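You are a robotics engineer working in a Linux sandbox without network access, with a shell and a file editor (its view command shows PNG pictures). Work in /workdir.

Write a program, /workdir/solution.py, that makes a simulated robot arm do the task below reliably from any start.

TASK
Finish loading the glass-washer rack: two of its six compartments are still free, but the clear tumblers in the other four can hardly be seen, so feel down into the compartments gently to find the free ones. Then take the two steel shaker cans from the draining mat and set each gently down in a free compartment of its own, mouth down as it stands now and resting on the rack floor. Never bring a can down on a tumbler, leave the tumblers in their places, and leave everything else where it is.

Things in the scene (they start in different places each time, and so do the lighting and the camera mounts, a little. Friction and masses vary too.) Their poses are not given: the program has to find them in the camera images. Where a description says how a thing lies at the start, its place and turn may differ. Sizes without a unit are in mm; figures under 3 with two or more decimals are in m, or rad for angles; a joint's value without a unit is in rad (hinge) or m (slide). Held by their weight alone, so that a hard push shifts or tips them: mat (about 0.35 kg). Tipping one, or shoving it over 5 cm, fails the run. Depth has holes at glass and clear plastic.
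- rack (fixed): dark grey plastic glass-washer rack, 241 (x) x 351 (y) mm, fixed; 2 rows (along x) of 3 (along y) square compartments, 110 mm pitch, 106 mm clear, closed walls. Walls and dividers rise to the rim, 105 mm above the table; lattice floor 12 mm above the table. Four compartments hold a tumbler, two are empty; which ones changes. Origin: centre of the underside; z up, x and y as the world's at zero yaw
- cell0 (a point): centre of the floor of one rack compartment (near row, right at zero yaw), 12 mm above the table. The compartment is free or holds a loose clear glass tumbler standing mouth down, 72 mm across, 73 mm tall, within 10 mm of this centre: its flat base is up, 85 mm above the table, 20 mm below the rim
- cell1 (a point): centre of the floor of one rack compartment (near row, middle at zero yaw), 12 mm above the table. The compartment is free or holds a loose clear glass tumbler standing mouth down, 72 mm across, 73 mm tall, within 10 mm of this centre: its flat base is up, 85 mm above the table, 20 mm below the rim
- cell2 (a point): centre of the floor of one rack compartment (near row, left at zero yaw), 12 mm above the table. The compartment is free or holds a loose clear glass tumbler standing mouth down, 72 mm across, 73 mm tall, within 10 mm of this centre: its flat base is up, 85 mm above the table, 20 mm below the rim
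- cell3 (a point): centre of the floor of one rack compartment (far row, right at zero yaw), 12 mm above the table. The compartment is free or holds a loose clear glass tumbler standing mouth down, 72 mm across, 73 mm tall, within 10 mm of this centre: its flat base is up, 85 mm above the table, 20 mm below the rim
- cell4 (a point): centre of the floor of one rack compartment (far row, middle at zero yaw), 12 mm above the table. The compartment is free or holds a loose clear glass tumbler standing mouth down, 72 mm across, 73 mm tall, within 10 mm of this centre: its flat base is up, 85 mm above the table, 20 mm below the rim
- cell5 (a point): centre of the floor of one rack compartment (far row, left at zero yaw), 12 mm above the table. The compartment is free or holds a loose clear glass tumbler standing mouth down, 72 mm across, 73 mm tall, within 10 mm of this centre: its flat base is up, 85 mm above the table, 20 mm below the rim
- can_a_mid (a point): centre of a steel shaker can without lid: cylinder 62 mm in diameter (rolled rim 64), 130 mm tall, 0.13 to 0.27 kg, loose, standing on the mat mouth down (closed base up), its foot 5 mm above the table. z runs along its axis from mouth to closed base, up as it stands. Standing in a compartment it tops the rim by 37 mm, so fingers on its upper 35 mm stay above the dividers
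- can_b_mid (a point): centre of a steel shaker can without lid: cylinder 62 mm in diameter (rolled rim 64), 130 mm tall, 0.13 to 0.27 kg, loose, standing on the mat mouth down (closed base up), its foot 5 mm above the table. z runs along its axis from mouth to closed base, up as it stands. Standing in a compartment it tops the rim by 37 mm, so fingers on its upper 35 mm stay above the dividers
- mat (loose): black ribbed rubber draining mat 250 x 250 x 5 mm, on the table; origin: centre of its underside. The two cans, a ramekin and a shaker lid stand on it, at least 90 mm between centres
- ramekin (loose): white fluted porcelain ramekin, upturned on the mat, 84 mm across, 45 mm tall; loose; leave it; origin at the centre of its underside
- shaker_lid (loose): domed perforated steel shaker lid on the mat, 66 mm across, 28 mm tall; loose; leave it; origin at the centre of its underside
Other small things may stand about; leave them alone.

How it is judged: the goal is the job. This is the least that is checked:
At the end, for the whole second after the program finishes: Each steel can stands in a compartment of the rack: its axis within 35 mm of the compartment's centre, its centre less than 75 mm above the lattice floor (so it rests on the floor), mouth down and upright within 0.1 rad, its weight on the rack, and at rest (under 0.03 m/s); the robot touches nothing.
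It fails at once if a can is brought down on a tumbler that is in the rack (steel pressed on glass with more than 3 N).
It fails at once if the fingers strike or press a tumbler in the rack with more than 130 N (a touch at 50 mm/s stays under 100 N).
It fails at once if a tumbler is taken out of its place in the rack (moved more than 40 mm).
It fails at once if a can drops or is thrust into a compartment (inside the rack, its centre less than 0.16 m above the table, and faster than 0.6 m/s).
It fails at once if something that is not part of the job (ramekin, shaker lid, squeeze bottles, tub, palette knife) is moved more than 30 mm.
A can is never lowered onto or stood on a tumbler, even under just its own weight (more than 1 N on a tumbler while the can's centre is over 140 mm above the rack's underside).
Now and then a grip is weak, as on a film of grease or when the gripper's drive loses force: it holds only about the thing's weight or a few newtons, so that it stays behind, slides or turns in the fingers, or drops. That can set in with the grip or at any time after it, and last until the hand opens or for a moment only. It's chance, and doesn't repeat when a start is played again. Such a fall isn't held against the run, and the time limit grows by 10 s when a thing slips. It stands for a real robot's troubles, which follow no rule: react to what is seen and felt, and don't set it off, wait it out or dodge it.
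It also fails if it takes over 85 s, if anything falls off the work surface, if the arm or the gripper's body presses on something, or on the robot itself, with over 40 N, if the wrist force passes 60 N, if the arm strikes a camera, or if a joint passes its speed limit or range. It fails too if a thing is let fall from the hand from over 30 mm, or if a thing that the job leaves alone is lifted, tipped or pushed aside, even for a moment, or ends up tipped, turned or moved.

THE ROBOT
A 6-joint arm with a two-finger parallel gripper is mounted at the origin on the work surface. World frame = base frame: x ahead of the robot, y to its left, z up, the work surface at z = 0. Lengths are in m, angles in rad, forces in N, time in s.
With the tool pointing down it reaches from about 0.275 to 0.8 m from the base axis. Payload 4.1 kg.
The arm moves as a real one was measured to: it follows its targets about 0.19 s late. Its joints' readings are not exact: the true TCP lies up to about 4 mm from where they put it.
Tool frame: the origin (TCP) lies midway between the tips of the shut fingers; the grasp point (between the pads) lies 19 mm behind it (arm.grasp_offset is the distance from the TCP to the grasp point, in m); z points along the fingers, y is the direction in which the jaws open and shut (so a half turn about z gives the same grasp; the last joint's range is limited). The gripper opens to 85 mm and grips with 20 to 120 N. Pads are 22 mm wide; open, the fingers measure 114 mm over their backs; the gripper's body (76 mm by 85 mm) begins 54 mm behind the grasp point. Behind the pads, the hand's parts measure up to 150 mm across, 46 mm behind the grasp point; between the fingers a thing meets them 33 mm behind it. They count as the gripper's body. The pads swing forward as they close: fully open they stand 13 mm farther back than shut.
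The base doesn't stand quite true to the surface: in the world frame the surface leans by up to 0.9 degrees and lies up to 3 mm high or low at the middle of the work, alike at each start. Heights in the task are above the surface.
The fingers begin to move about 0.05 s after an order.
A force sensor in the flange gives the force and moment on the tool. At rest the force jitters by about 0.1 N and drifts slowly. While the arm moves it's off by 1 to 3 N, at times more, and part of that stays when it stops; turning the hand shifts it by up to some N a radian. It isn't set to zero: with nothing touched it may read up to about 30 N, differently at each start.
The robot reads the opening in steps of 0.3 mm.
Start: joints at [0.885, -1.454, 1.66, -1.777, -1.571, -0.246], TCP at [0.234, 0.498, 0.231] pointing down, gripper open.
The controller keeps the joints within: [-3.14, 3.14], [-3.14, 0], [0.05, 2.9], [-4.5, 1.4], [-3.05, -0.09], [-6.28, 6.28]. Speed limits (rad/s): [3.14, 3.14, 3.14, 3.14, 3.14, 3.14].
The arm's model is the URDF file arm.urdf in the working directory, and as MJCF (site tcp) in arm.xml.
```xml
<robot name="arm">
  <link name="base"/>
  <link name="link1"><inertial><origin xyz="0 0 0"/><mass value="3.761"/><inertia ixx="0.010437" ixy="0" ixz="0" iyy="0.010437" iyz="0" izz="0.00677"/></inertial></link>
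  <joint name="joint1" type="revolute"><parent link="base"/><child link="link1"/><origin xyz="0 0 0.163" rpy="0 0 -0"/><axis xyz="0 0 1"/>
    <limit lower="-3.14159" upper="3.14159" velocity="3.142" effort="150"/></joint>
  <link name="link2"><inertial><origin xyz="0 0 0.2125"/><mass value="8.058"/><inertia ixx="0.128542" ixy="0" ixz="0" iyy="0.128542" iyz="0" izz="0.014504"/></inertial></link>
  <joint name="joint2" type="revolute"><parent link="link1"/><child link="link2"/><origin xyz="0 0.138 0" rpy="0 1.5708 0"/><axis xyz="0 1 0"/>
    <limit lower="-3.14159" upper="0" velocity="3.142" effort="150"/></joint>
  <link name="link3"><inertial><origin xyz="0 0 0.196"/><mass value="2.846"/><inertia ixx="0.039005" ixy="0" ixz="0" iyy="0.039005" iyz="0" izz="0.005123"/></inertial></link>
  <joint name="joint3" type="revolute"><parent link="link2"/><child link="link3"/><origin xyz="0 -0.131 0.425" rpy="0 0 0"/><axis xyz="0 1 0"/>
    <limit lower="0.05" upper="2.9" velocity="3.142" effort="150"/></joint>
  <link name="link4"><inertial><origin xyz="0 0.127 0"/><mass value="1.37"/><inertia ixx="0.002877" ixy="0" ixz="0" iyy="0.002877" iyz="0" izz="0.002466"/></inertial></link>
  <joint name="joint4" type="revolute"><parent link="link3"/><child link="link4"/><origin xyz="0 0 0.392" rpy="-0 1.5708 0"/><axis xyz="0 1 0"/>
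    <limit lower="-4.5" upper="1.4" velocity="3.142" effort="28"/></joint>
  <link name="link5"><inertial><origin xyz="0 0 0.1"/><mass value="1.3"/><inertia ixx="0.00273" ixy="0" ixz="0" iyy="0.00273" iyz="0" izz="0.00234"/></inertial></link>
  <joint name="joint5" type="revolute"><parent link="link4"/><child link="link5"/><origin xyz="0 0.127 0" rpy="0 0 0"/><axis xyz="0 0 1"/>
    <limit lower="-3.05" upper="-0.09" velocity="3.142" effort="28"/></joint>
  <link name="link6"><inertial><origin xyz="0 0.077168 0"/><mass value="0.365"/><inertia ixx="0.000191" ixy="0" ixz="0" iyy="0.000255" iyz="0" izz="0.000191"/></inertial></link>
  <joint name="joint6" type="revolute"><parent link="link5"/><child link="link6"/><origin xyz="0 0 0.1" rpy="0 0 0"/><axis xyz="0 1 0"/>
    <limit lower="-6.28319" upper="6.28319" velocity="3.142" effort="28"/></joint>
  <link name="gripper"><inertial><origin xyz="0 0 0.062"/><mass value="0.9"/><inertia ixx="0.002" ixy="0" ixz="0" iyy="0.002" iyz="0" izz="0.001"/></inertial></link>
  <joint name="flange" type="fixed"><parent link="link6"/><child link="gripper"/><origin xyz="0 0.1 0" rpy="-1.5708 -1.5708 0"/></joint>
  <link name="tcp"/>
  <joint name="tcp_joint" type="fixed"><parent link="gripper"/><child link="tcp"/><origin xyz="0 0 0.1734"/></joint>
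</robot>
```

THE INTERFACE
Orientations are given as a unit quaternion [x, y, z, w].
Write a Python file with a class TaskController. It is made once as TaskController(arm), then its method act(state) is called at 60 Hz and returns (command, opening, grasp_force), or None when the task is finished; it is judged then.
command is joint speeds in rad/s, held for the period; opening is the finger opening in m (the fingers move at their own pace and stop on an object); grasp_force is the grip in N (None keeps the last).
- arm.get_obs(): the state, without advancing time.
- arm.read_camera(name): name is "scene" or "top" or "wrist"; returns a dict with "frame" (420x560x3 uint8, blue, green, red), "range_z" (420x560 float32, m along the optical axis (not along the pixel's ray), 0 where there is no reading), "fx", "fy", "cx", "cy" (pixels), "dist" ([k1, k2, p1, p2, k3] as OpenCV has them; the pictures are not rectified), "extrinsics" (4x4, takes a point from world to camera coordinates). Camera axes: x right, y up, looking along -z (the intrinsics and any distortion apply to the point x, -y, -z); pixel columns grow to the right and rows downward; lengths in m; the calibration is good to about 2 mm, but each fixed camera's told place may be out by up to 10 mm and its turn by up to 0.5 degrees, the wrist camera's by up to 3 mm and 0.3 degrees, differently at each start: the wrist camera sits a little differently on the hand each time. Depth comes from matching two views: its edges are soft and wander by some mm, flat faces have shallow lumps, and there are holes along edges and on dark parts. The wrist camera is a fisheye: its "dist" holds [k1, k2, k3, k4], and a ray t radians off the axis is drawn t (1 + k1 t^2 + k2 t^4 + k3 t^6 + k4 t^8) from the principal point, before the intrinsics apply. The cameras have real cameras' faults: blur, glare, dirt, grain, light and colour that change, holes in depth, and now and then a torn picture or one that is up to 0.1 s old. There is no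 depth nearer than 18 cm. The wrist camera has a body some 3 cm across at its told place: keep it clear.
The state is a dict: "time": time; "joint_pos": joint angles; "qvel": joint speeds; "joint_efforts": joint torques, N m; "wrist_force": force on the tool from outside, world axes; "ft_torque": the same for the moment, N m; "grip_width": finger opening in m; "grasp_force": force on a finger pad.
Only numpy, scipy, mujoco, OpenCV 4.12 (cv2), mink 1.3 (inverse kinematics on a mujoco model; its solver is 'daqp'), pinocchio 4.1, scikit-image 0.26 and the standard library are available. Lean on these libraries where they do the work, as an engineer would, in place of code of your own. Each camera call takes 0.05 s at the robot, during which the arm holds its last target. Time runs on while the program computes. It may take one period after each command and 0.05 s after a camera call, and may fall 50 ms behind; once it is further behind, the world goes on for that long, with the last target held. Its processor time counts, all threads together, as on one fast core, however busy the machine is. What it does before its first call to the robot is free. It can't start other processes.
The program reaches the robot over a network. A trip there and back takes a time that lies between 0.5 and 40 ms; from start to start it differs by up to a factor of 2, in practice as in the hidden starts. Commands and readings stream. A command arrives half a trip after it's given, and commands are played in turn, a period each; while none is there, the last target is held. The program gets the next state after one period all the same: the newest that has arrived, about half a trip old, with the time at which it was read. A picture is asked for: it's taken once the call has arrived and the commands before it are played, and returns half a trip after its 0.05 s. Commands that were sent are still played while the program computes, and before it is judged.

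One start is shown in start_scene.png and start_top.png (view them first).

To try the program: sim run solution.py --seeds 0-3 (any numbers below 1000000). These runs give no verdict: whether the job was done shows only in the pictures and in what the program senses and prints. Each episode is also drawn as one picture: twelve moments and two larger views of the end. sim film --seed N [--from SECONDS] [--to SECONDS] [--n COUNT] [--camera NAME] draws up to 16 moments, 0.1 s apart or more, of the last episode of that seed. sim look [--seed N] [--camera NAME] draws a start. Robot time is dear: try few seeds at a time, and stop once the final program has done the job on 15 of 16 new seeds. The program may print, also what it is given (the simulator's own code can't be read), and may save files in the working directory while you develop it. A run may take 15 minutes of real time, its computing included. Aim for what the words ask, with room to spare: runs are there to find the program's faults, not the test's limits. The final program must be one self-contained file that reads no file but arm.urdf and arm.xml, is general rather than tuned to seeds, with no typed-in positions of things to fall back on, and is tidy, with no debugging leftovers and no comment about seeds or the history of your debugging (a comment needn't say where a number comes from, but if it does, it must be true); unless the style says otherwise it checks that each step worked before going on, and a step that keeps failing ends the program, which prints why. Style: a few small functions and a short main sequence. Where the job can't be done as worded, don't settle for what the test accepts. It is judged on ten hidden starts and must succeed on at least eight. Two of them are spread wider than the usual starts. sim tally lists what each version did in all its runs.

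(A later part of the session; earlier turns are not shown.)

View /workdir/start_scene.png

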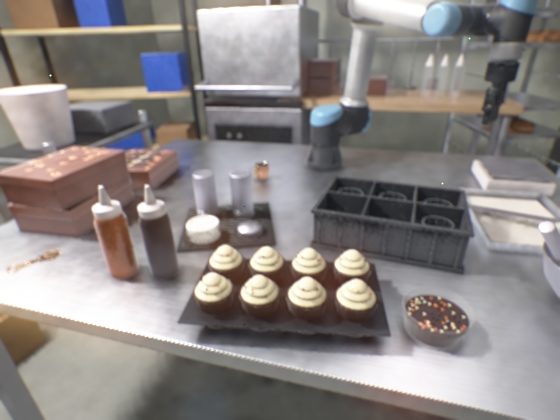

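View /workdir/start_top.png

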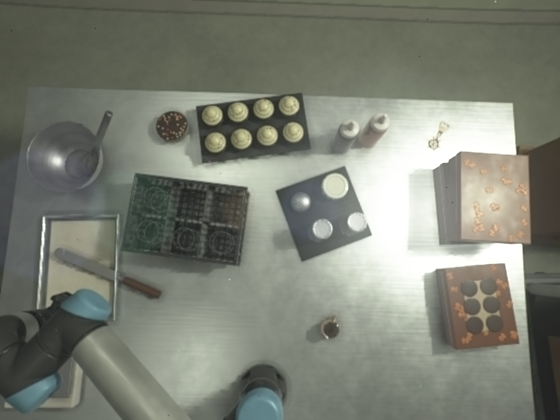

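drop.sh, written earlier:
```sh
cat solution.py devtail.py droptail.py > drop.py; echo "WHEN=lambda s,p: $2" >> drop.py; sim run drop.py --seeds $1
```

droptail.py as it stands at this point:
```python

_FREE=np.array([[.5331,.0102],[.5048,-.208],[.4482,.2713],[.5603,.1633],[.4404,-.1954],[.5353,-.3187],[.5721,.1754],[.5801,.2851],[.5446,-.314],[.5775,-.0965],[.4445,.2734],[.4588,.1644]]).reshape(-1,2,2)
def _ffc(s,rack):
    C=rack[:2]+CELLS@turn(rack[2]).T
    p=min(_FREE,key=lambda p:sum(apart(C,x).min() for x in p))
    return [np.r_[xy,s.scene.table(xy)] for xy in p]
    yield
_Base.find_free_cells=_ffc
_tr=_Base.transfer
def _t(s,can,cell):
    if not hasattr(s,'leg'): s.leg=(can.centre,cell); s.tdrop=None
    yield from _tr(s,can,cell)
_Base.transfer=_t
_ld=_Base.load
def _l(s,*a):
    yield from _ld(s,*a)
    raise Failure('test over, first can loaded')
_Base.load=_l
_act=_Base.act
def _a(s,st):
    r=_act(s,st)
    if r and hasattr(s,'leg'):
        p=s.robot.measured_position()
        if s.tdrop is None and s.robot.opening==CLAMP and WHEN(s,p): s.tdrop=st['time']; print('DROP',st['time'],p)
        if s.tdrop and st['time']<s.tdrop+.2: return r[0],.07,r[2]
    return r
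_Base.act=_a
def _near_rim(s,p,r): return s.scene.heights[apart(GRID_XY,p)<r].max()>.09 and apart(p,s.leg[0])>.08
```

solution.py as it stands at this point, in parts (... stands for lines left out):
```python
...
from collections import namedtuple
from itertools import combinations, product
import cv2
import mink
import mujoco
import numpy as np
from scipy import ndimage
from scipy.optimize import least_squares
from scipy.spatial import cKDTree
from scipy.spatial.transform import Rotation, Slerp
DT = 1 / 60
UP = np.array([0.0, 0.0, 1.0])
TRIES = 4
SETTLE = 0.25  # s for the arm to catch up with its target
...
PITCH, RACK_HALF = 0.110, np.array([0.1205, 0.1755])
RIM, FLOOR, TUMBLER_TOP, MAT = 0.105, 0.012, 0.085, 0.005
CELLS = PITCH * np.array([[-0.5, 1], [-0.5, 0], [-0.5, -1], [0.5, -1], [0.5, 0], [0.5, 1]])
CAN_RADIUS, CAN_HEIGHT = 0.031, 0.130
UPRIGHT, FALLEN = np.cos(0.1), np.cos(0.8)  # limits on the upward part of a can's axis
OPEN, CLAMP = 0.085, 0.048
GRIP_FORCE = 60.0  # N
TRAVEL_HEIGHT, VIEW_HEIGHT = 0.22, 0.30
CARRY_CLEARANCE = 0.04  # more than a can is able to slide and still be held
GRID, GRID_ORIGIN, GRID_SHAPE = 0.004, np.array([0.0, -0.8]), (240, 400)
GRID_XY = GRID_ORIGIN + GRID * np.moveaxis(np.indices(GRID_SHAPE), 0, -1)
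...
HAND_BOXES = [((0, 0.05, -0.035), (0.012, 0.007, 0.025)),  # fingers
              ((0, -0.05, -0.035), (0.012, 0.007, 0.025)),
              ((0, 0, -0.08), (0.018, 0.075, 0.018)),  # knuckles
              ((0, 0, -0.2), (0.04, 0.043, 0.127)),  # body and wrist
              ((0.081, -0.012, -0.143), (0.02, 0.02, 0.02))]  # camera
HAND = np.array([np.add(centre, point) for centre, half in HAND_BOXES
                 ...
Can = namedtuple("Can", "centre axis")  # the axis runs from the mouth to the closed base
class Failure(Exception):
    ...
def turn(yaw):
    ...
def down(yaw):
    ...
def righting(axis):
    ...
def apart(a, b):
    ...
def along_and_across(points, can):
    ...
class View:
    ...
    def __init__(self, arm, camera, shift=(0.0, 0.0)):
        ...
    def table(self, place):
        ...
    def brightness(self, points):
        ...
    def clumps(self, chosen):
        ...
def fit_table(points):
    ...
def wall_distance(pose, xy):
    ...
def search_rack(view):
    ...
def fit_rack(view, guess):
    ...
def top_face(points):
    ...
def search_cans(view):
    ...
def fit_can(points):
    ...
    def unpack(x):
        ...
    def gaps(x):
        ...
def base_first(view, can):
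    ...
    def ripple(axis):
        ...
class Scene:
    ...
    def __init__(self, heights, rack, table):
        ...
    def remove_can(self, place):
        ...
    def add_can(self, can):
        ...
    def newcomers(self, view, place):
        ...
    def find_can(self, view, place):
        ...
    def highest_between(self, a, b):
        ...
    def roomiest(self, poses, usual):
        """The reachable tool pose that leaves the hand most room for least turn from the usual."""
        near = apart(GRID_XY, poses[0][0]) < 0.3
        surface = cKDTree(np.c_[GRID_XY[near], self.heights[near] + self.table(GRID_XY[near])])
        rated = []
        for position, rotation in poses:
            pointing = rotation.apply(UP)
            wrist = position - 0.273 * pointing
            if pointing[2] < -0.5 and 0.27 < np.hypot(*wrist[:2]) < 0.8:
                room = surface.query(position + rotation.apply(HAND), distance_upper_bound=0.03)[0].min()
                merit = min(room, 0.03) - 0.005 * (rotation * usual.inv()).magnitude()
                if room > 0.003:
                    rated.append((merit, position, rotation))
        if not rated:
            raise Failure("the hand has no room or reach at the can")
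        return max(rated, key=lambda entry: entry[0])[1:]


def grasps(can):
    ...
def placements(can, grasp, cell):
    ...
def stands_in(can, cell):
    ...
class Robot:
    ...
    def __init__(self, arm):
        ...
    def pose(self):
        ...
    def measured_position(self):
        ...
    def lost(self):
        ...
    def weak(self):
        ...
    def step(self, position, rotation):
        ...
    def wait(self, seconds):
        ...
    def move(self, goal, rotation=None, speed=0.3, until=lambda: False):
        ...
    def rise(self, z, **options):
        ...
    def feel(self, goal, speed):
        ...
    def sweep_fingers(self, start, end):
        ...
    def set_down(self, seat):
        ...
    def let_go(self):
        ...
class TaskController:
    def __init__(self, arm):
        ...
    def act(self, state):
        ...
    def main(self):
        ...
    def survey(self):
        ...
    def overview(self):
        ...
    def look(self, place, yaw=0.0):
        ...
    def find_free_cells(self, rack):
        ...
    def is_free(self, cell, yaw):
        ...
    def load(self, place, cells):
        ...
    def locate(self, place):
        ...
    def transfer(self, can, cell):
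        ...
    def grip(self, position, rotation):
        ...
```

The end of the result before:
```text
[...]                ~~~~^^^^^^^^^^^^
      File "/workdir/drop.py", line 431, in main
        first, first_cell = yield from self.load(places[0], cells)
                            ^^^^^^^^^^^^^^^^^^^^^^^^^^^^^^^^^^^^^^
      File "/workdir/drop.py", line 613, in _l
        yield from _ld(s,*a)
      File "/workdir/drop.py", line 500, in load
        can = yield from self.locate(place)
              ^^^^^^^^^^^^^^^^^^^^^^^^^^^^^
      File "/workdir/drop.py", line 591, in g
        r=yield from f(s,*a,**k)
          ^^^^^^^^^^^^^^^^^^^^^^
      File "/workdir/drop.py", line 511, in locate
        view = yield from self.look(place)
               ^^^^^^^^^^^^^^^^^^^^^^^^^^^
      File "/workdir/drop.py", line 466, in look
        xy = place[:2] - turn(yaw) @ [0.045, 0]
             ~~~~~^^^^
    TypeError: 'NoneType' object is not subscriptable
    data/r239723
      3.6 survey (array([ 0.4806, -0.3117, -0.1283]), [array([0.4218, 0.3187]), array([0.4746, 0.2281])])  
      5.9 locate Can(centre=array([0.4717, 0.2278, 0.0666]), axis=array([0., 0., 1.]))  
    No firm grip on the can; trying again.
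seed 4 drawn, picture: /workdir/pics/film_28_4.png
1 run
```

```bash
cd /workdir; sed -i 's/^    yield from _tr(s,can,cell)/    return (yield from _tr(s,can,cell))/' droptail.py
sh drop.sh 0 "p[1]<.06 and p[2]>.2"; sh drop.sh 1 "apart(p,s.leg[1])<.075"; sh drop.sh 4 "p[1]<.06 and p[2]>.2"
```

```text
seed 0: ran (26.82 s, 0.35 s of it while the program computed)
  peaks (forces smoothed over 0.04 s; joint_speed as a share of its limit): {'wrist_N': 23.66, 'joint_speed': 0.46}
  printed:
    data/r346935
      3.2 survey (array([ 0.5069, -0.1968, -0.1489]), [array([0.3744, 0.2406]), array([0.5343, 0.209 ])])  
      5.1 locate Can(centre=array([0.5329, 0.2098, 0.0696]), axis=array([0., 0., 1.]))  
    DROP 10.7417 [0.5373 0.0588 0.2379]
    The can has slipped out; looking for it.
     17.3 locate Can(centre=array([0.6936, 0.0973, 0.03  ]), axis=array([ 0.0005,  1.    , -0.004 ]))  
     21.2 feel True 8.8 0.05
    No firm grip on the can; trying again.
     25.5 locate Can(centre=array([0.6938, 0.0967, 0.03  ]), axis=array([-0.0003,  1.    ,  0.0028]))  
    Stopped: the hand has no room or reach at the can.
seed 0 drawn, picture: /workdir/pics/film_29_0.png
1 run
seed 1: ran (13.62 s, 0.33 s of it while the program computed)
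  peaks (forces smoothed over 0.04 s; joint_speed as a share of its limit): {'wrist_N': 5.0, 'joint_speed': 0.43}
  printed:
    data/r94859
      2.1 survey (array([0.5134, 0.1717, 0.1318]), [array([ 0.5611, -0.2119]), array([ 0.6025, -0.3794])])  
      4.0 locate Can(centre=array([ 0.5596, -0.213 ,  0.0659]), axis=array([0., 0., 1.]))  
    DROP 10.4 [0.4627 0.2008 0.237 ]
    The can has slipped out; looking for it.
     12.3 locate Can(centre=array([0.4295, 0.2937, 0.0763]), axis=array([0., 0., 1.]))  
    Stopped: test over, first can loaded.
seed 1 drawn, picture: /workdir/pics/film_30_1.png
1 run
seed 4: ran (34.2 s, 0.33 s of it while the program computed)
  peaks (forces smoothed over 0.04 s; joint_speed as a share of its limit): {'wrist_N': 5.77, 'joint_speed': 0.55}
  printed:
    data/r239723
      3.6 survey (array([ 0.4807, -0.3117, -0.1285]), [array([0.4219, 0.3187]), array([0.4747, 0.2282])])  
      5.9 locate Can(centre=array([0.4713, 0.2278, 0.0666]), axis=array([0., 0., 1.]))  
    DROP 11.65 [0.4926 0.0569 0.2337]
    The can has slipped out; looking for it.
     15.1 locate Can(centre=array([ 0.5627, -0.0457,  0.0266]), axis=array([ 0.2124,  0.9772, -0.0026]))  
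     27.9 feel True 8.3 0.008
     32.9 locate Can(centre=array([ 0.5384, -0.3253,  0.0703]), axis=array([0., 0., 1.]))  
    Stopped: test over, first can loaded.
seed 4 drawn, picture: /workdir/pics/film_31_4.png
1 run
```

View /workdir/pics/film_29_0.png

View /workdir/pics/film_31_4.png

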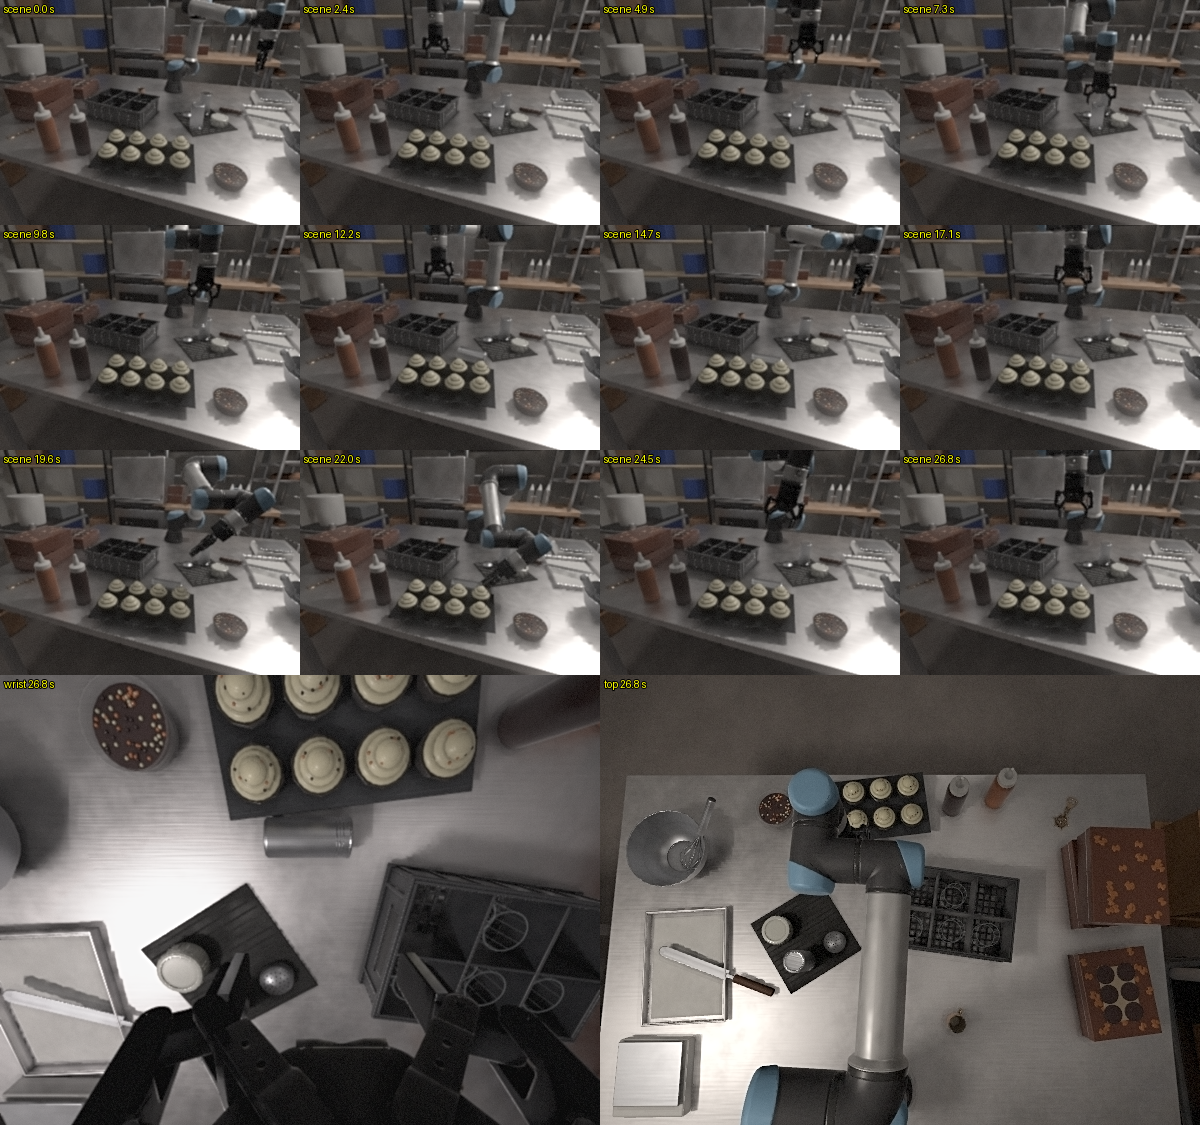

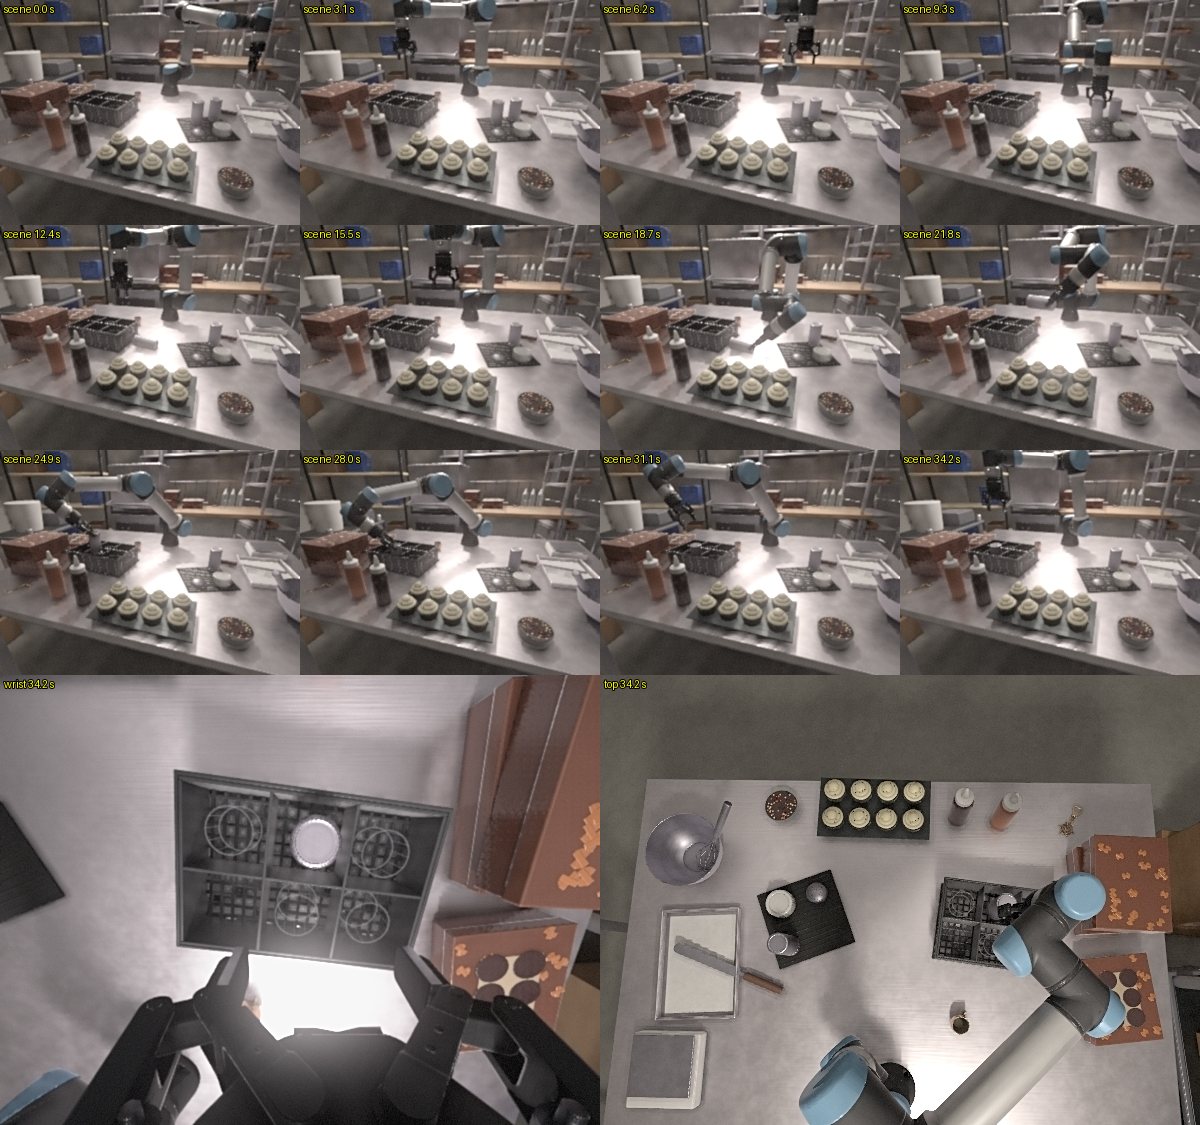

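```bash
cd /workdir; sed -i 's/np.hypot(\*wrist\[:2\]) < 0.8:/np.hypot(*wrist[:2]) < 0.82:/' solution.py; awk 'length>120' solution.py; wc -l solution.py; sed -n '195,265p;335,385p' solution.py; sim run solution.py --seeds 2000-2007
```

```text
558 solution.py
    def unpack(x):
        return Can(x[:3], np.array([np.sin(x[3]) * np.cos(x[4]), np.sin(x[3]) * np.sin(x[4]), np.cos(x[3])]))

    def gaps(x):
        along, across = along_and_across(sample, unpack(x))
        return np.maximum(np.abs(along) - CAN_HEIGHT / 2, across - CAN_RADIUS)

    sample, top = points[::len(points) // 400 + 1], np.percentile(points[:, 2], 90)
    length = np.linalg.eigh(np.cov(sample[:, :2].T))[1][:, 1]
    guesses = [np.r_[sample[:, :2].mean(0), top - CAN_RADIUS * (1 + np.cos(tilt)), tilt, np.arctan2(*length[::-1])]
               for tilt in (0.05, 0.7, -0.7, np.pi / 2)]
    fit = min((least_squares(gaps, guess, loss="cauchy", f_scale=0.002, x_scale=[1, 1, 1, 20, 20], max_nfev=40)
               for guess in guesses), key=lambda fit: fit.cost)
    if np.median(np.abs(fit.fun)) > 0.003:
        return None
    centre, axis = unpack(fit.x)
    if abs(axis[2]) < UPRIGHT:
        return Can(centre, axis * np.copysign(1, axis[2]))
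    base, misfit = top_face(points[points[:, 2] > top - 0.012])
    return Can(base - CAN_HEIGHT / 2 * UP, UP) if misfit < 0.015 else None


def base_first(view, can):
    """Point a fallen can's axis at its base: the grooves in the picture mark the mouth."""
    frame, along = righting(can.axis).inv(), np.arange(0.036, 0.058, 0.0005)
    angles = np.radians(np.arange(0, 360, 3))
    normals = frame.apply(np.c_[np.cos(angles), np.sin(angles), np.zeros_like(angles)])
    arc = can.centre + CAN_RADIUS * normals[normals[:, 2] > 0.75 * normals[:, 2].max()]

    def ripple(axis):
        profile = np.log1p(view.brightness(arc + along[:, None, None] * axis)).mean(axis=1)
        return np.std((profile - ndimage.gaussian_filter1d(profile, 3))[4:-4])

    return Can(can.centre, min((can.axis, -can.axis), key=ripple))


class Scene:
    """A height map of everything but the can in work: for spotting that can and keeping clear."""

    def __init__(self, heights, rack, table):
        inside = np.all(np.abs((GRID_XY - rack[:2]) @ turn(rack[2])) < RACK_HALF, axis=-1)
        walls = wall_distance(rack, GRID_XY.reshape(-1, 2)).reshape(GRID_SHAPE) < GRID
        self.heights = np.max([heights, TUMBLER_TOP * inside, RIM * walls], axis=0)  # depth misses glass
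        self.table = table

    def remove_can(self, place):
        self.heights[apart(GRID_XY, place) < CAN_RADIUS + 0.016] = MAT

    def add_can(self, can):
        self.heights[apart(GRID_XY, can.centre) < CAN_RADIUS + GRID] = FLOOR + CAN_HEIGHT

    def newcomers(self, view, place):
        """The points of each thing in view that is not on the map, nearest to a place first."""
        known = ndimage.maximum_filter(self.heights, 5)[view.index]
        things = [view.points[clump] for clump in view.clumps(view.height > known + 0.012)]
        return sorted(things, key=lambda points: apart(points.mean(0), place))

    def find_can(self, view, place):
        near = [points for points in self.newcomers(view, place) if apart(points.mean(0), place) < 0.2]
        return next(filter(None, map(fit_can, near)), None)

    def highest_between(self, a, b):
        """The top z of what a can passes over on the straight way from a to b."""
        way = cKDTree(np.linspace(a[:2], b[:2], 60))
        passed = np.isfinite(way.query(GRID_XY, distance_upper_bound=CAN_RADIUS + 0.018)[0])
        return (np.maximum(self.heights, RIM) + self.table(GRID_XY))[passed].max()

    def roomiest(self, poses, usual):
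        """The reachable tool pose that leaves the hand most room for least turn from the usual."""
        near = apart(GRID_XY, poses[0][0]) < 0.3
        surface = cKDTree(np.c_[GRID_XY[near], self.heights[near] + self.table(GRID_XY[near])])
    def step(self, position, rotation):
        orientation = mink.SO3.from_matrix(rotation.as_matrix())
        self.task.set_target(mink.SE3.from_rotation_and_translation(orientation, position))
        speeds = mink.solve_ik(self.target, [self.task], DT, "daqp", damping=1e-6, limits=self.limits)
        self.target.integrate_inplace(speeds, DT)
        return speeds

    def wait(self, seconds):
        for _ in range(round(seconds / DT)):
            yield np.zeros(6)

    def move(self, goal, rotation=None, speed=0.3, until=lambda: False):
        """Move smoothly along a straight line, at no more than the given mean speed."""
        start, now = self.pose()
        rotation = now if rotation is None else rotation
        distance, angle = np.linalg.norm(goal - start), (rotation * now.inv()).magnitude()
        seconds = max(distance / speed, 1.7 * distance ** 0.5, angle / 0.9, 0.7 * angle ** 0.5, DT)
        turning = Slerp([0, 1], Rotation.concatenate([now, rotation]))
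        for t in np.minimum(np.arange(DT, seconds + 1, DT) / seconds, 1):
            share = min(1.0, t ** 3 * (10 - 15 * t + 6 * t * t))
            yield self.step(start + share * (goal - start), turning(share))
            position, now = self.pose()
            arrived = np.linalg.norm(position - goal) < 0.001 and (rotation * now.inv()).magnitude() < 0.01
            if until() or (t == 1 and arrived):
                return
        raise Failure(f"the arm cannot reach {goal.round(3)}")

    def rise(self, z, **options):
        position = self.pose()[0]
        yield from self.move(np.r_[position[:2], max(z, position[2])], **options)

    def feel(self, goal, speed):
        """Creep towards the goal. True if stopped early, by a touch or by losing the can."""
        start, rotation = self.pose()
        distance = np.linalg.norm(goal - start)
        direction, resistance = (goal - start) / distance, []
        for travel in speed * np.arange(DT, distance / speed + SETTLE, DT):
            resistance.append(-direction @ self.state["wrist_force"])
            if resistance[-1] - np.median(resistance[-60:]) > 2.5 + 80 * speed or self.lost():
                yield self.step(self.measured_position(), rotation)
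                return True
            yield self.step(start + min(travel, distance) * direction, rotation)
        return False

    def sweep_fingers(self, start, end):
        """Open or close slowly, so as not to knock the can."""
        for opening in np.linspace(start, end, 36):
            self.opening = opening
            yield np.zeros(6)
        yield from self.wait(0.2)

seed 2000: ran (52.38 s, 0.33 s of it while the program computed)
  peaks (forces smoothed over 0.04 s; joint_speed as a share of its limit): {'wrist_N': 11.65, 'joint_speed': 0.32}
  printed:
    Done: both cans stand in the rack.
seed 2001: ran (52.82 s, 0.32 s of it while the program computed)
  peaks (forces smoothed over 0.04 s; joint_speed as a share of its limit): {'wrist_N': 12.36, 'joint_speed': 0.42}
  printed:
    Done: both cans stand in the rack.
seed 2002: ran (50.68 s, 0.4 s of it while the program computed)
  peaks (forces smoothed over 0.04 s; joint_speed as a share of its limit): {'wrist_N': 11.82, 'joint_speed': 0.5}
  printed:
    Done: both cans stand in the rack.
seed 2003: ran (51.03 s, 0.33 s of it while the program computed)
  peaks (forces smoothed over 0.04 s; joint_speed as a share of its limit): {'wrist_N': 12.52, 'joint_speed': 0.49}
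  printed:
    Done: both cans stand in the rack.
seed 2004: ran (60.4 s, 0.36 s of it while the program computed)
  peaks (forces smoothed over 0.04 s; joint_speed as a share of its limit): {'wrist_N': 12.95, 'joint_speed': 0.42}
  printed:
    The grip has gone weak; putting the can back for another try.
    Done: both cans stand in the rack.
seed 2005: ran (62.13 s, 0.33 s of it while the program computed)
  peaks (forces smoothed over 0.04 s; joint_speed as a share of its limit): {'wrist_N': 13.35, 'joint_speed': 0.47}
  printed:
    No firm grip on the can; trying again.
    Done: both cans stand in the rack.
seed 2006: ran (54.22 s, 0.33 s of it while the program computed)
  peaks (forces smoothed over 0.04 s; joint_speed as a share of its limit): {'wrist_N': 14.0, 'joint_speed': 0.48}
  printed:
    Done: both cans stand in the rack.
seed 2007: ran (53.63 s, 0.29 s of it while the program computed)
  peaks (forces smoothed over 0.04 s; joint_speed as a share of its limit): {'wrist_N': 14.41, 'joint_speed': 0.52}
  printed:
    Done: both cans stand in the rack.
seed 2000 drawn, picture: /workdir/pics/film_39_2000.png
seed 2001 drawn, picture: /workdir/pics/film_39_2001.png
seed 2002 drawn, picture: /workdir/pics/film_39_2002.png
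seed 2003 drawn, picture: /workdir/pics/film_39_2003.png
seed 2004 drawn, picture: /workdir/pics/film_39_2004.png
seed 2005 drawn, picture: /workdir/pics/film_39_2005.png
seed 2006 drawn, picture: /workdir/pics/film_39_2006.png
seed 2007 drawn, picture: /workdir/pics/film_39_2007.png
8 run
```

```bash
cd /workdir; sim run solution.py --seeds 2008-2015 | grep -v drawn; python -c "
import cv2,numpy as np,glob
def tile(s):
    I=cv2.imread(glob.glob(f'pics/film_*_{s}.png')[0]); g=lambda x:(255*(x/255)**.7).astype('u1')
    t=np.hstack([np.vstack([I[:225,:300],I[450:675,900:]]),g(I[675:,:600])]); cv2.putText(t,str(s),(310,40),0,1,(0,255,255),2); return t
for k in (0,1): cv2.imwrite(f'e{k}.png',np.vstack([np.hstack([tile(2000+8*k+2*r+c) for c in (0,1)]) for r in range(4)]))"; sim tally
```

View /workdir/e0.png

View /workdir/e1.png

```text
seed 2008: ran (49.26 s, 0.32 s of it while the program computed)
  peaks (forces smoothed over 0.04 s; joint_speed as a share of its limit): {'wrist_N': 12.51, 'joint_speed': 0.43}
  printed:
    Done: both cans stand in the rack.
seed 2009: ran (54.78 s, 0.27 s of it while the program computed)
  peaks (forces smoothed over 0.04 s; joint_speed as a share of its limit): {'wrist_N': 12.47, 'joint_speed': 0.51}
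  printed:
    Done: both cans stand in the rack.
seed 2010: ran (45.62 s, 0.4 s of it while the program computed)
  peaks (forces smoothed over 0.04 s; joint_speed as a share of its limit): {'wrist_N': 12.64, 'joint_speed': 0.47}
  printed:
    Done: both cans stand in the rack.
seed 2011: ran (55.19 s, 0.41 s of it while the program computed)
  peaks (forces smoothed over 0.04 s; joint_speed as a share of its limit): {'wrist_N': 13.42, 'joint_speed': 0.39}
  printed:
    Done: both cans stand in the rack.
seed 2012: ran (52.36 s, 0.29 s of it while the program computed)
  peaks (forces smoothed over 0.04 s; joint_speed as a share of its limit): {'wrist_N': 11.34, 'joint_speed': 0.52}
  printed:
    Done: both cans stand in the rack.
seed 2013: ran (54.66 s, 0.31 s of it while the program computed)
  peaks (forces smoothed over 0.04 s; joint_speed as a share of its limit): {'wrist_N': 12.08, 'joint_speed': 0.49}
  printed:
    Done: both cans stand in the rack.
seed 2014: ran (56.83 s, 0.26 s of it while the program computed)
  peaks (forces smoothed over 0.04 s; joint_speed as a share of its limit): {'wrist_N': 13.35, 'joint_speed': 0.52}
  printed:
    Done: both cans stand in the rack.
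seed 2015: ran (47.39 s, 0.33 s of it while the program computed)
  peaks (forces smoothed over 0.04 s; joint_speed as a share of its limit): {'wrist_N': 10.15, 'joint_speed': 0.32}
  printed:
    Done: both cans stand in the rack.
8 run
version 1, cap.py: 4 runs, on seeds 0-3; peak wrist force 0 N, highest fall 0 mm, largest shift of a thing to be left alone 0 mm
version 2, dev.py: 3 runs, on seeds 0-2; peak wrist force 17 N, highest fall 8 mm, largest shift of a thing to be left alone 0 mm
version 3, dev.py: 4 runs, on seeds 2-5; peak wrist force 14 N, highest fall 0 mm, largest shift of a thing to be left alone 0 mm
version 4, drop.py: 3 runs, on seeds 2-4; peak wrist force 7 N, highest fall 33 mm, largest shift of a thing to be left alone 4 mm
version 5, drop.py: 3 runs, on seeds 2-4; peak wrist force 7 N, highest fall 37 mm, largest shift of a thing to be left alone 4 mm
version 6, dev.py: 8 runs, on seeds 100-107; peak wrist force 15 N, highest fall 0 mm, largest shift of a thing to be left alone 0 mm
version 7, drop.py: 2 runs, on seeds 0,4; peak wrist force 6 N, highest fall 38 mm, largest shift of a thing to be left alone 0 mm
version 8, drop.py: 1 runs, on seeds 1; peak wrist force 5 N, highest fall 31 mm, largest shift of a thing to be left alone 0 mm
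version 9, drop.py: 2 runs, on seeds 0,4; peak wrist force 24 N, highest fall 105 mm, largest shift of a thing to be left alone 0 mm
version 10, drop.py: 1 runs, on seeds 1; peak wrist force 5 N, highest fall 32 mm, largest shift of a thing to be left alone 0 mm
version 11, solution.py as it stands: 16 runs, on seeds 2000-2015; peak wrist force 14 N, highest fall 0 mm, largest shift of a thing to be left alone 0 mm
```

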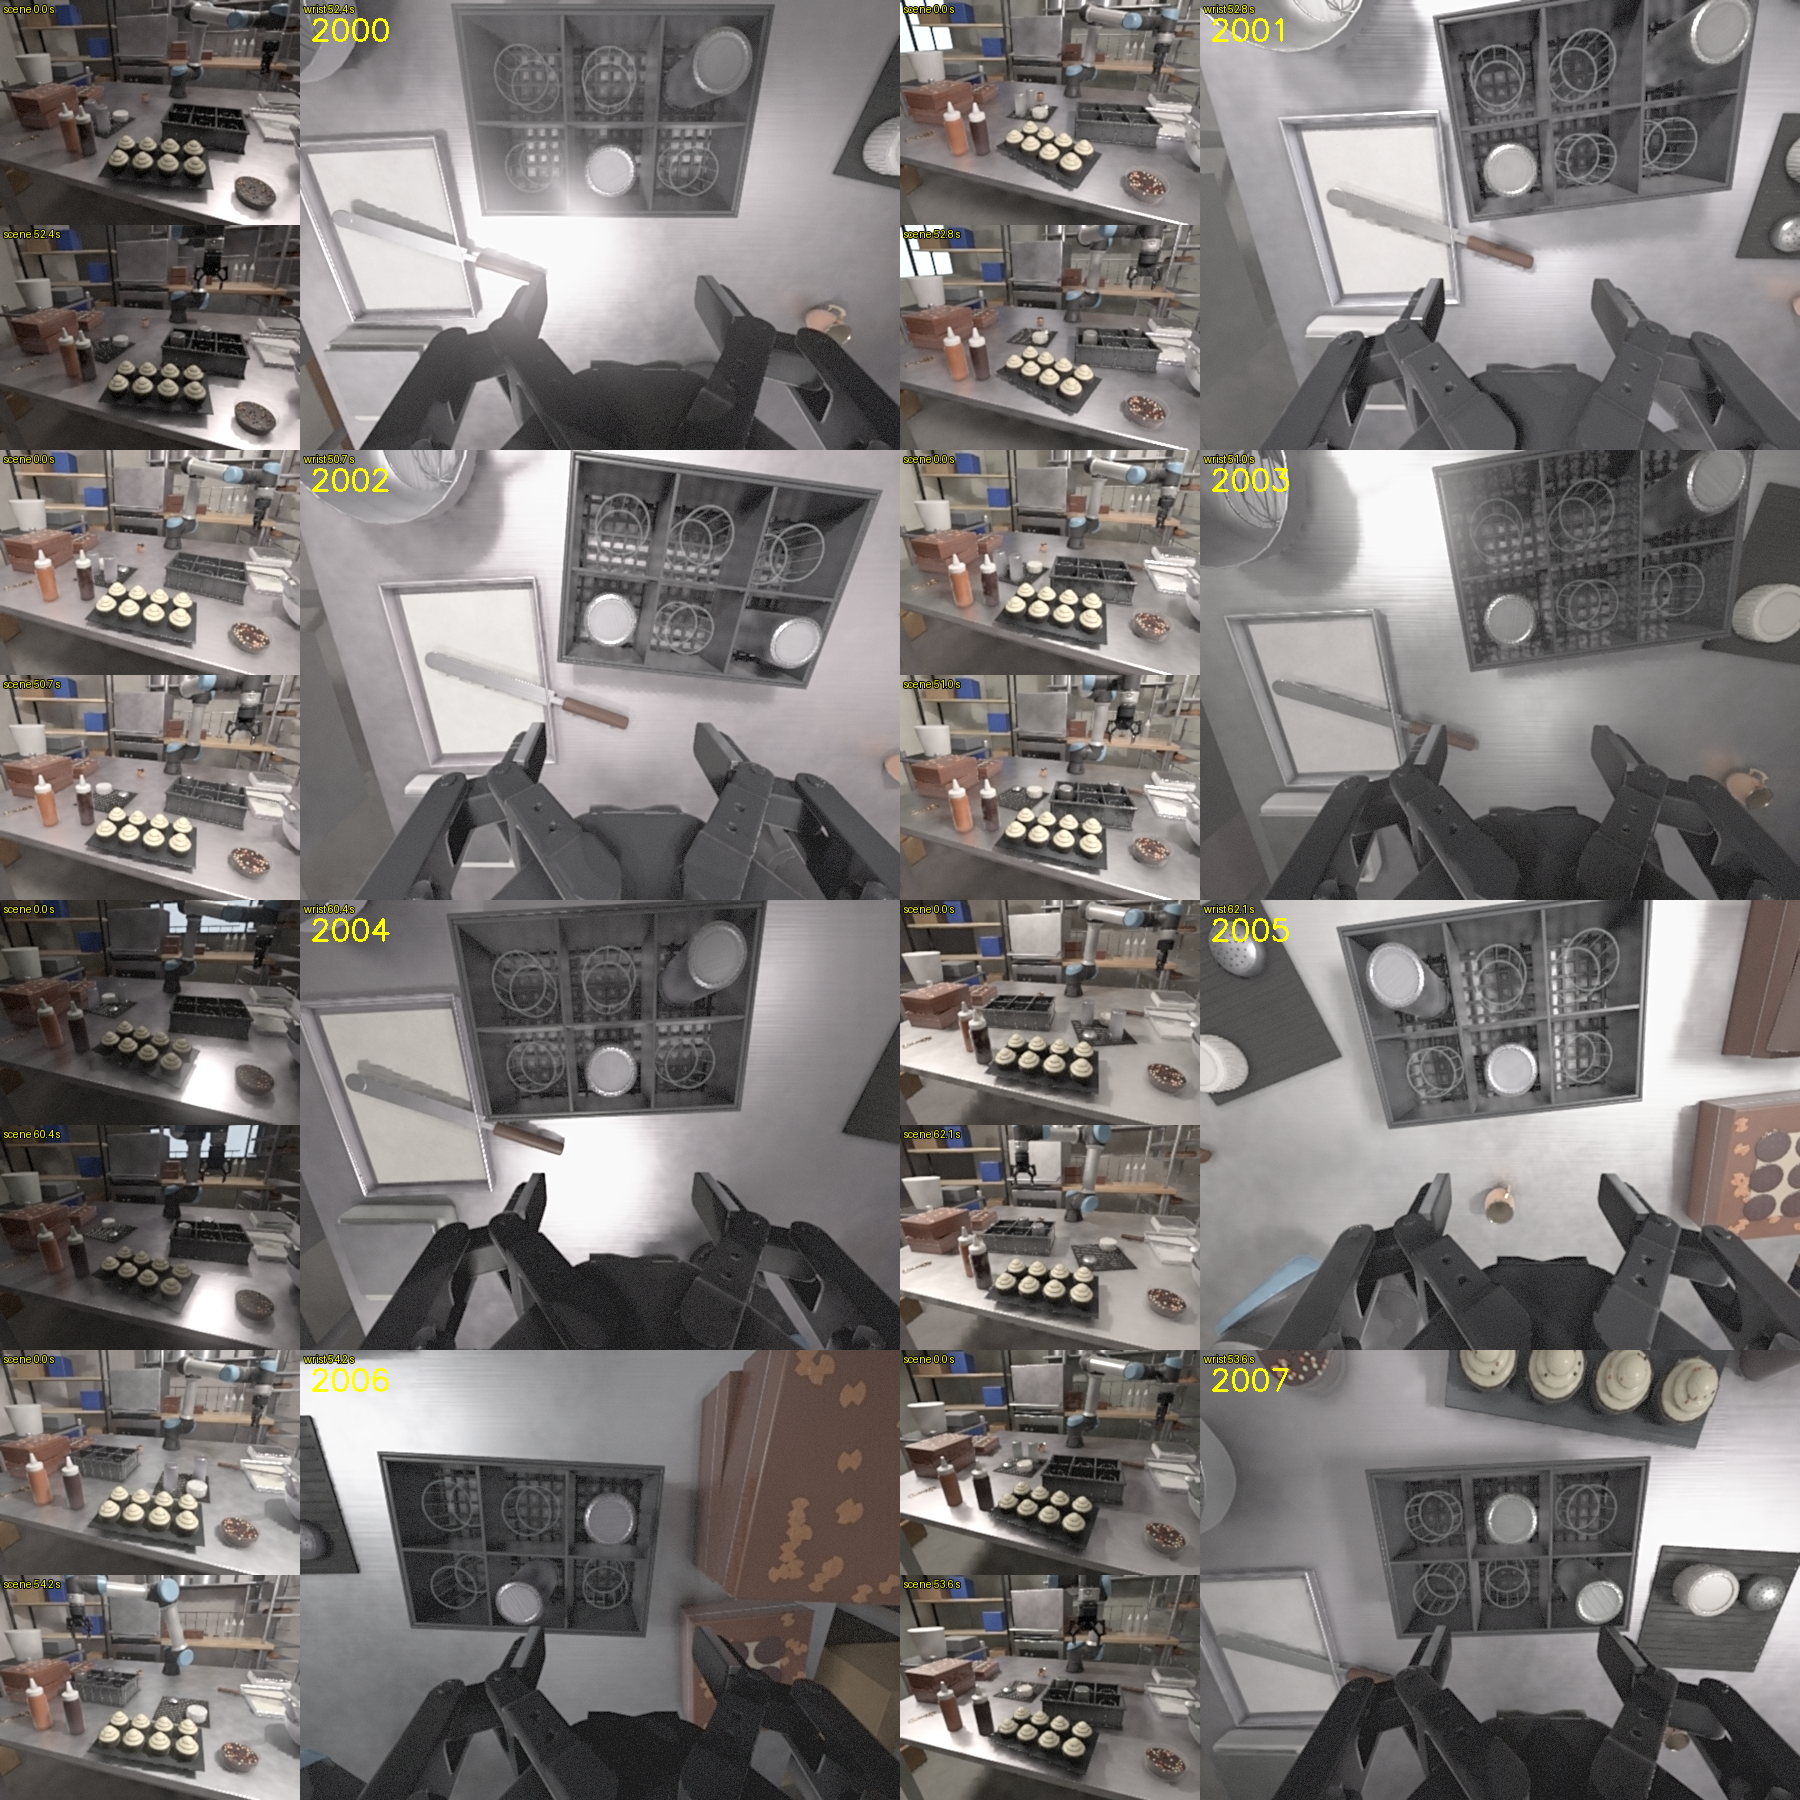

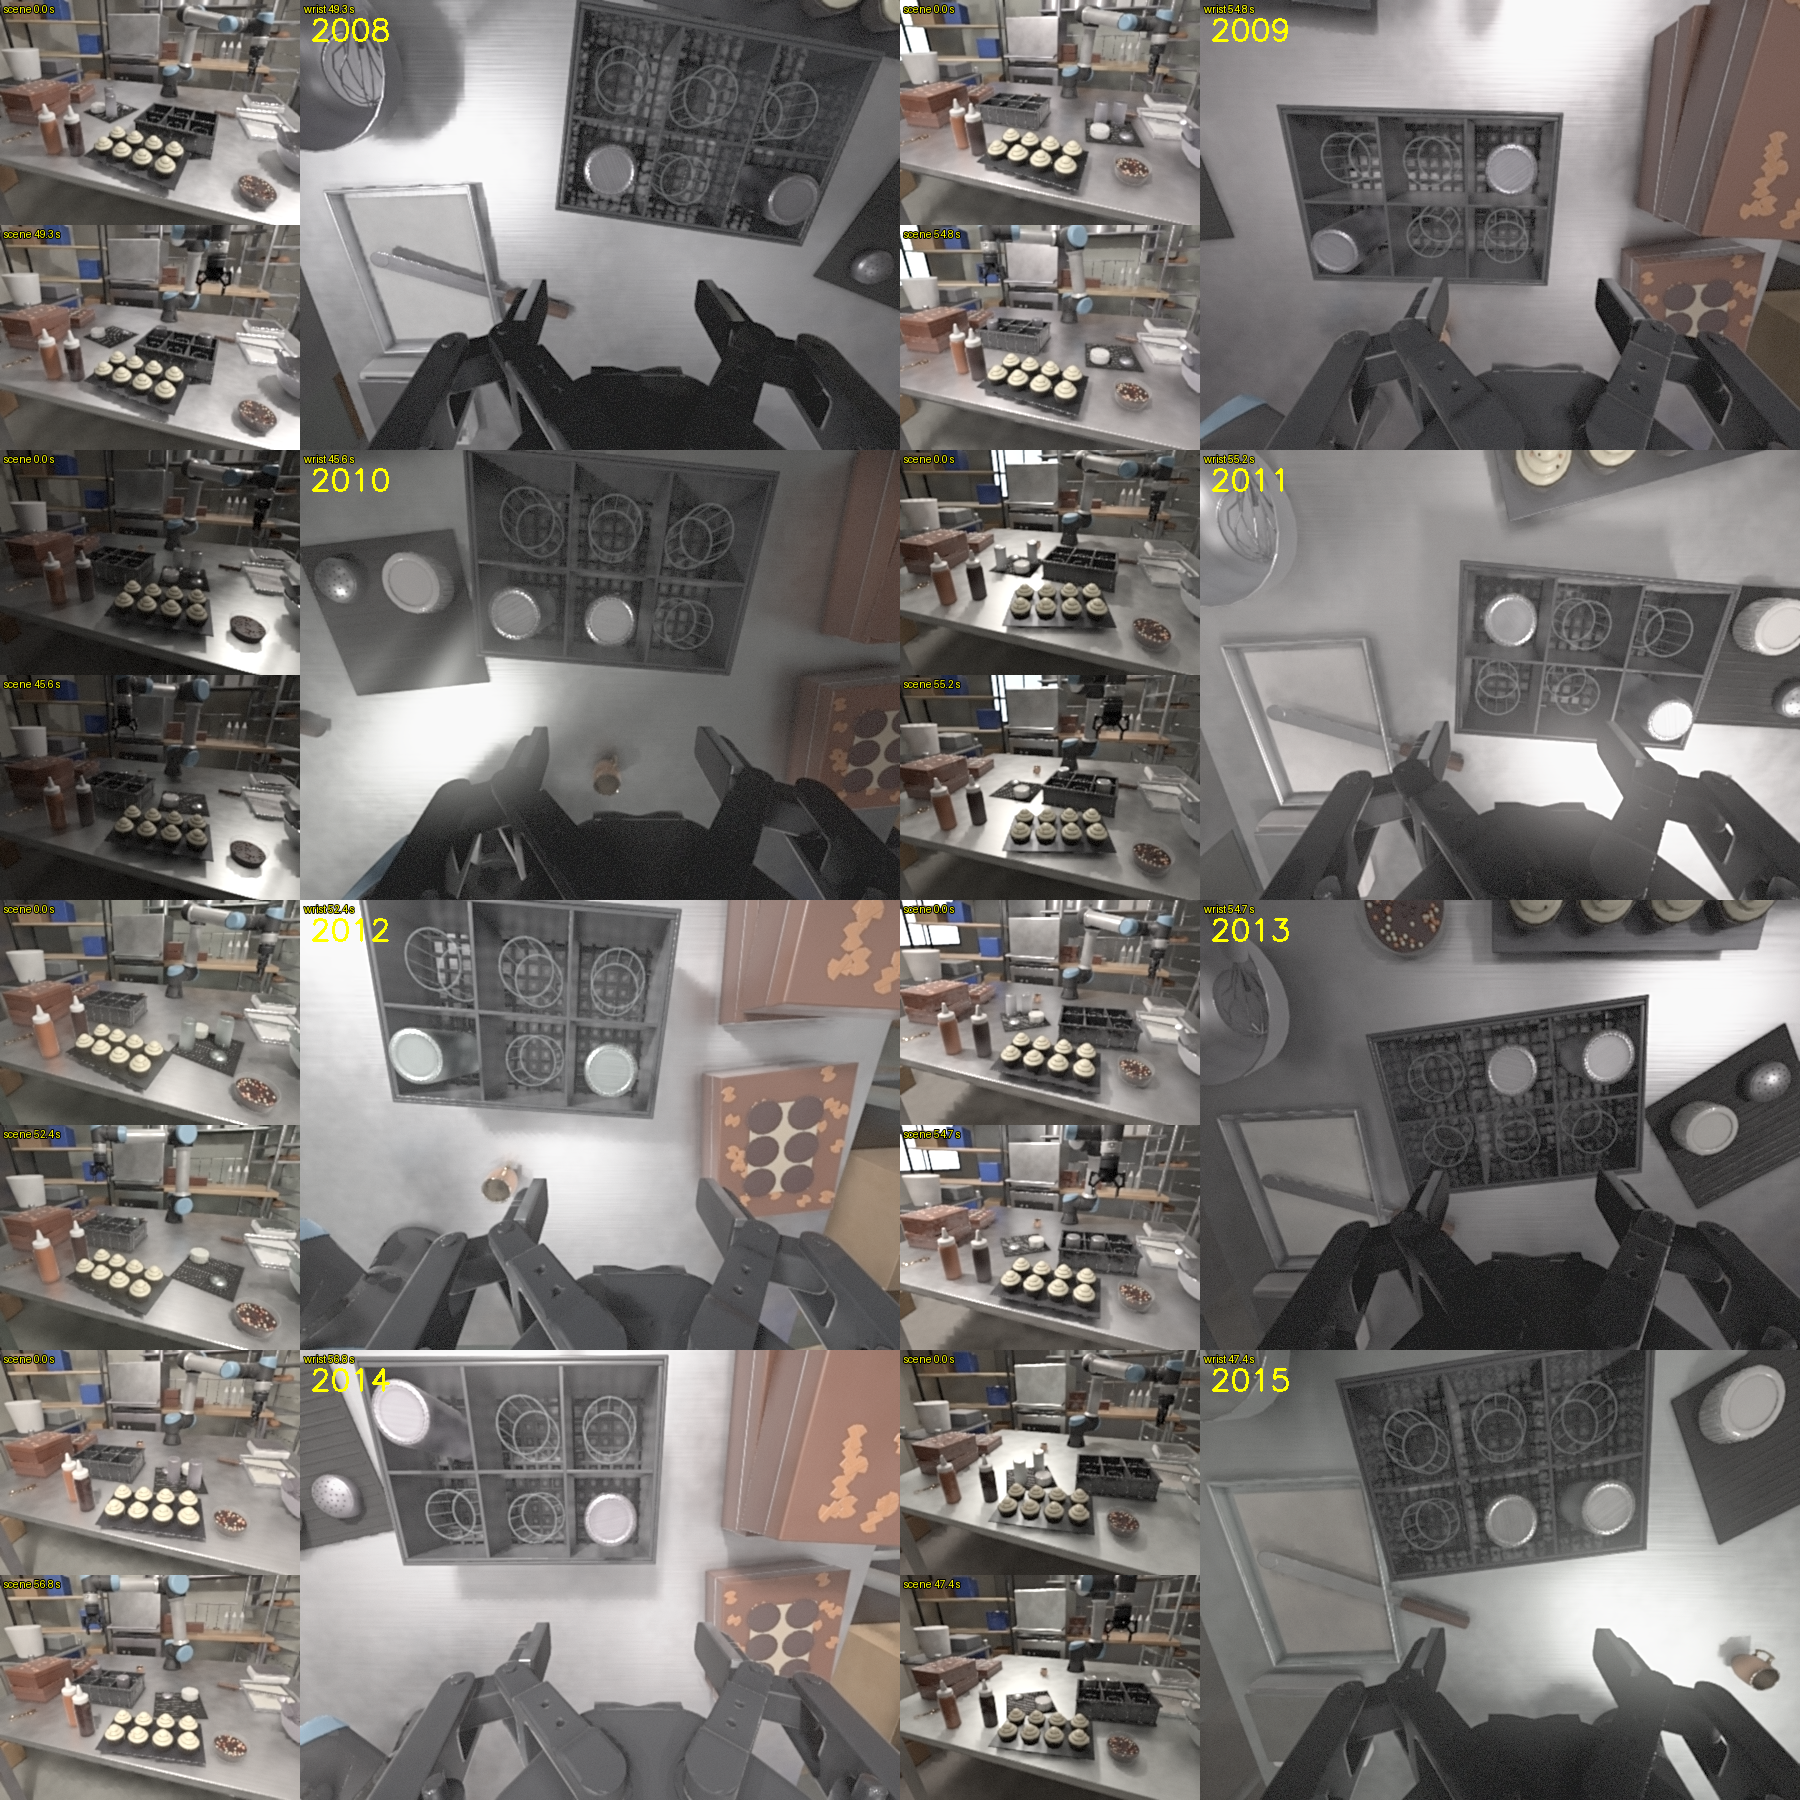

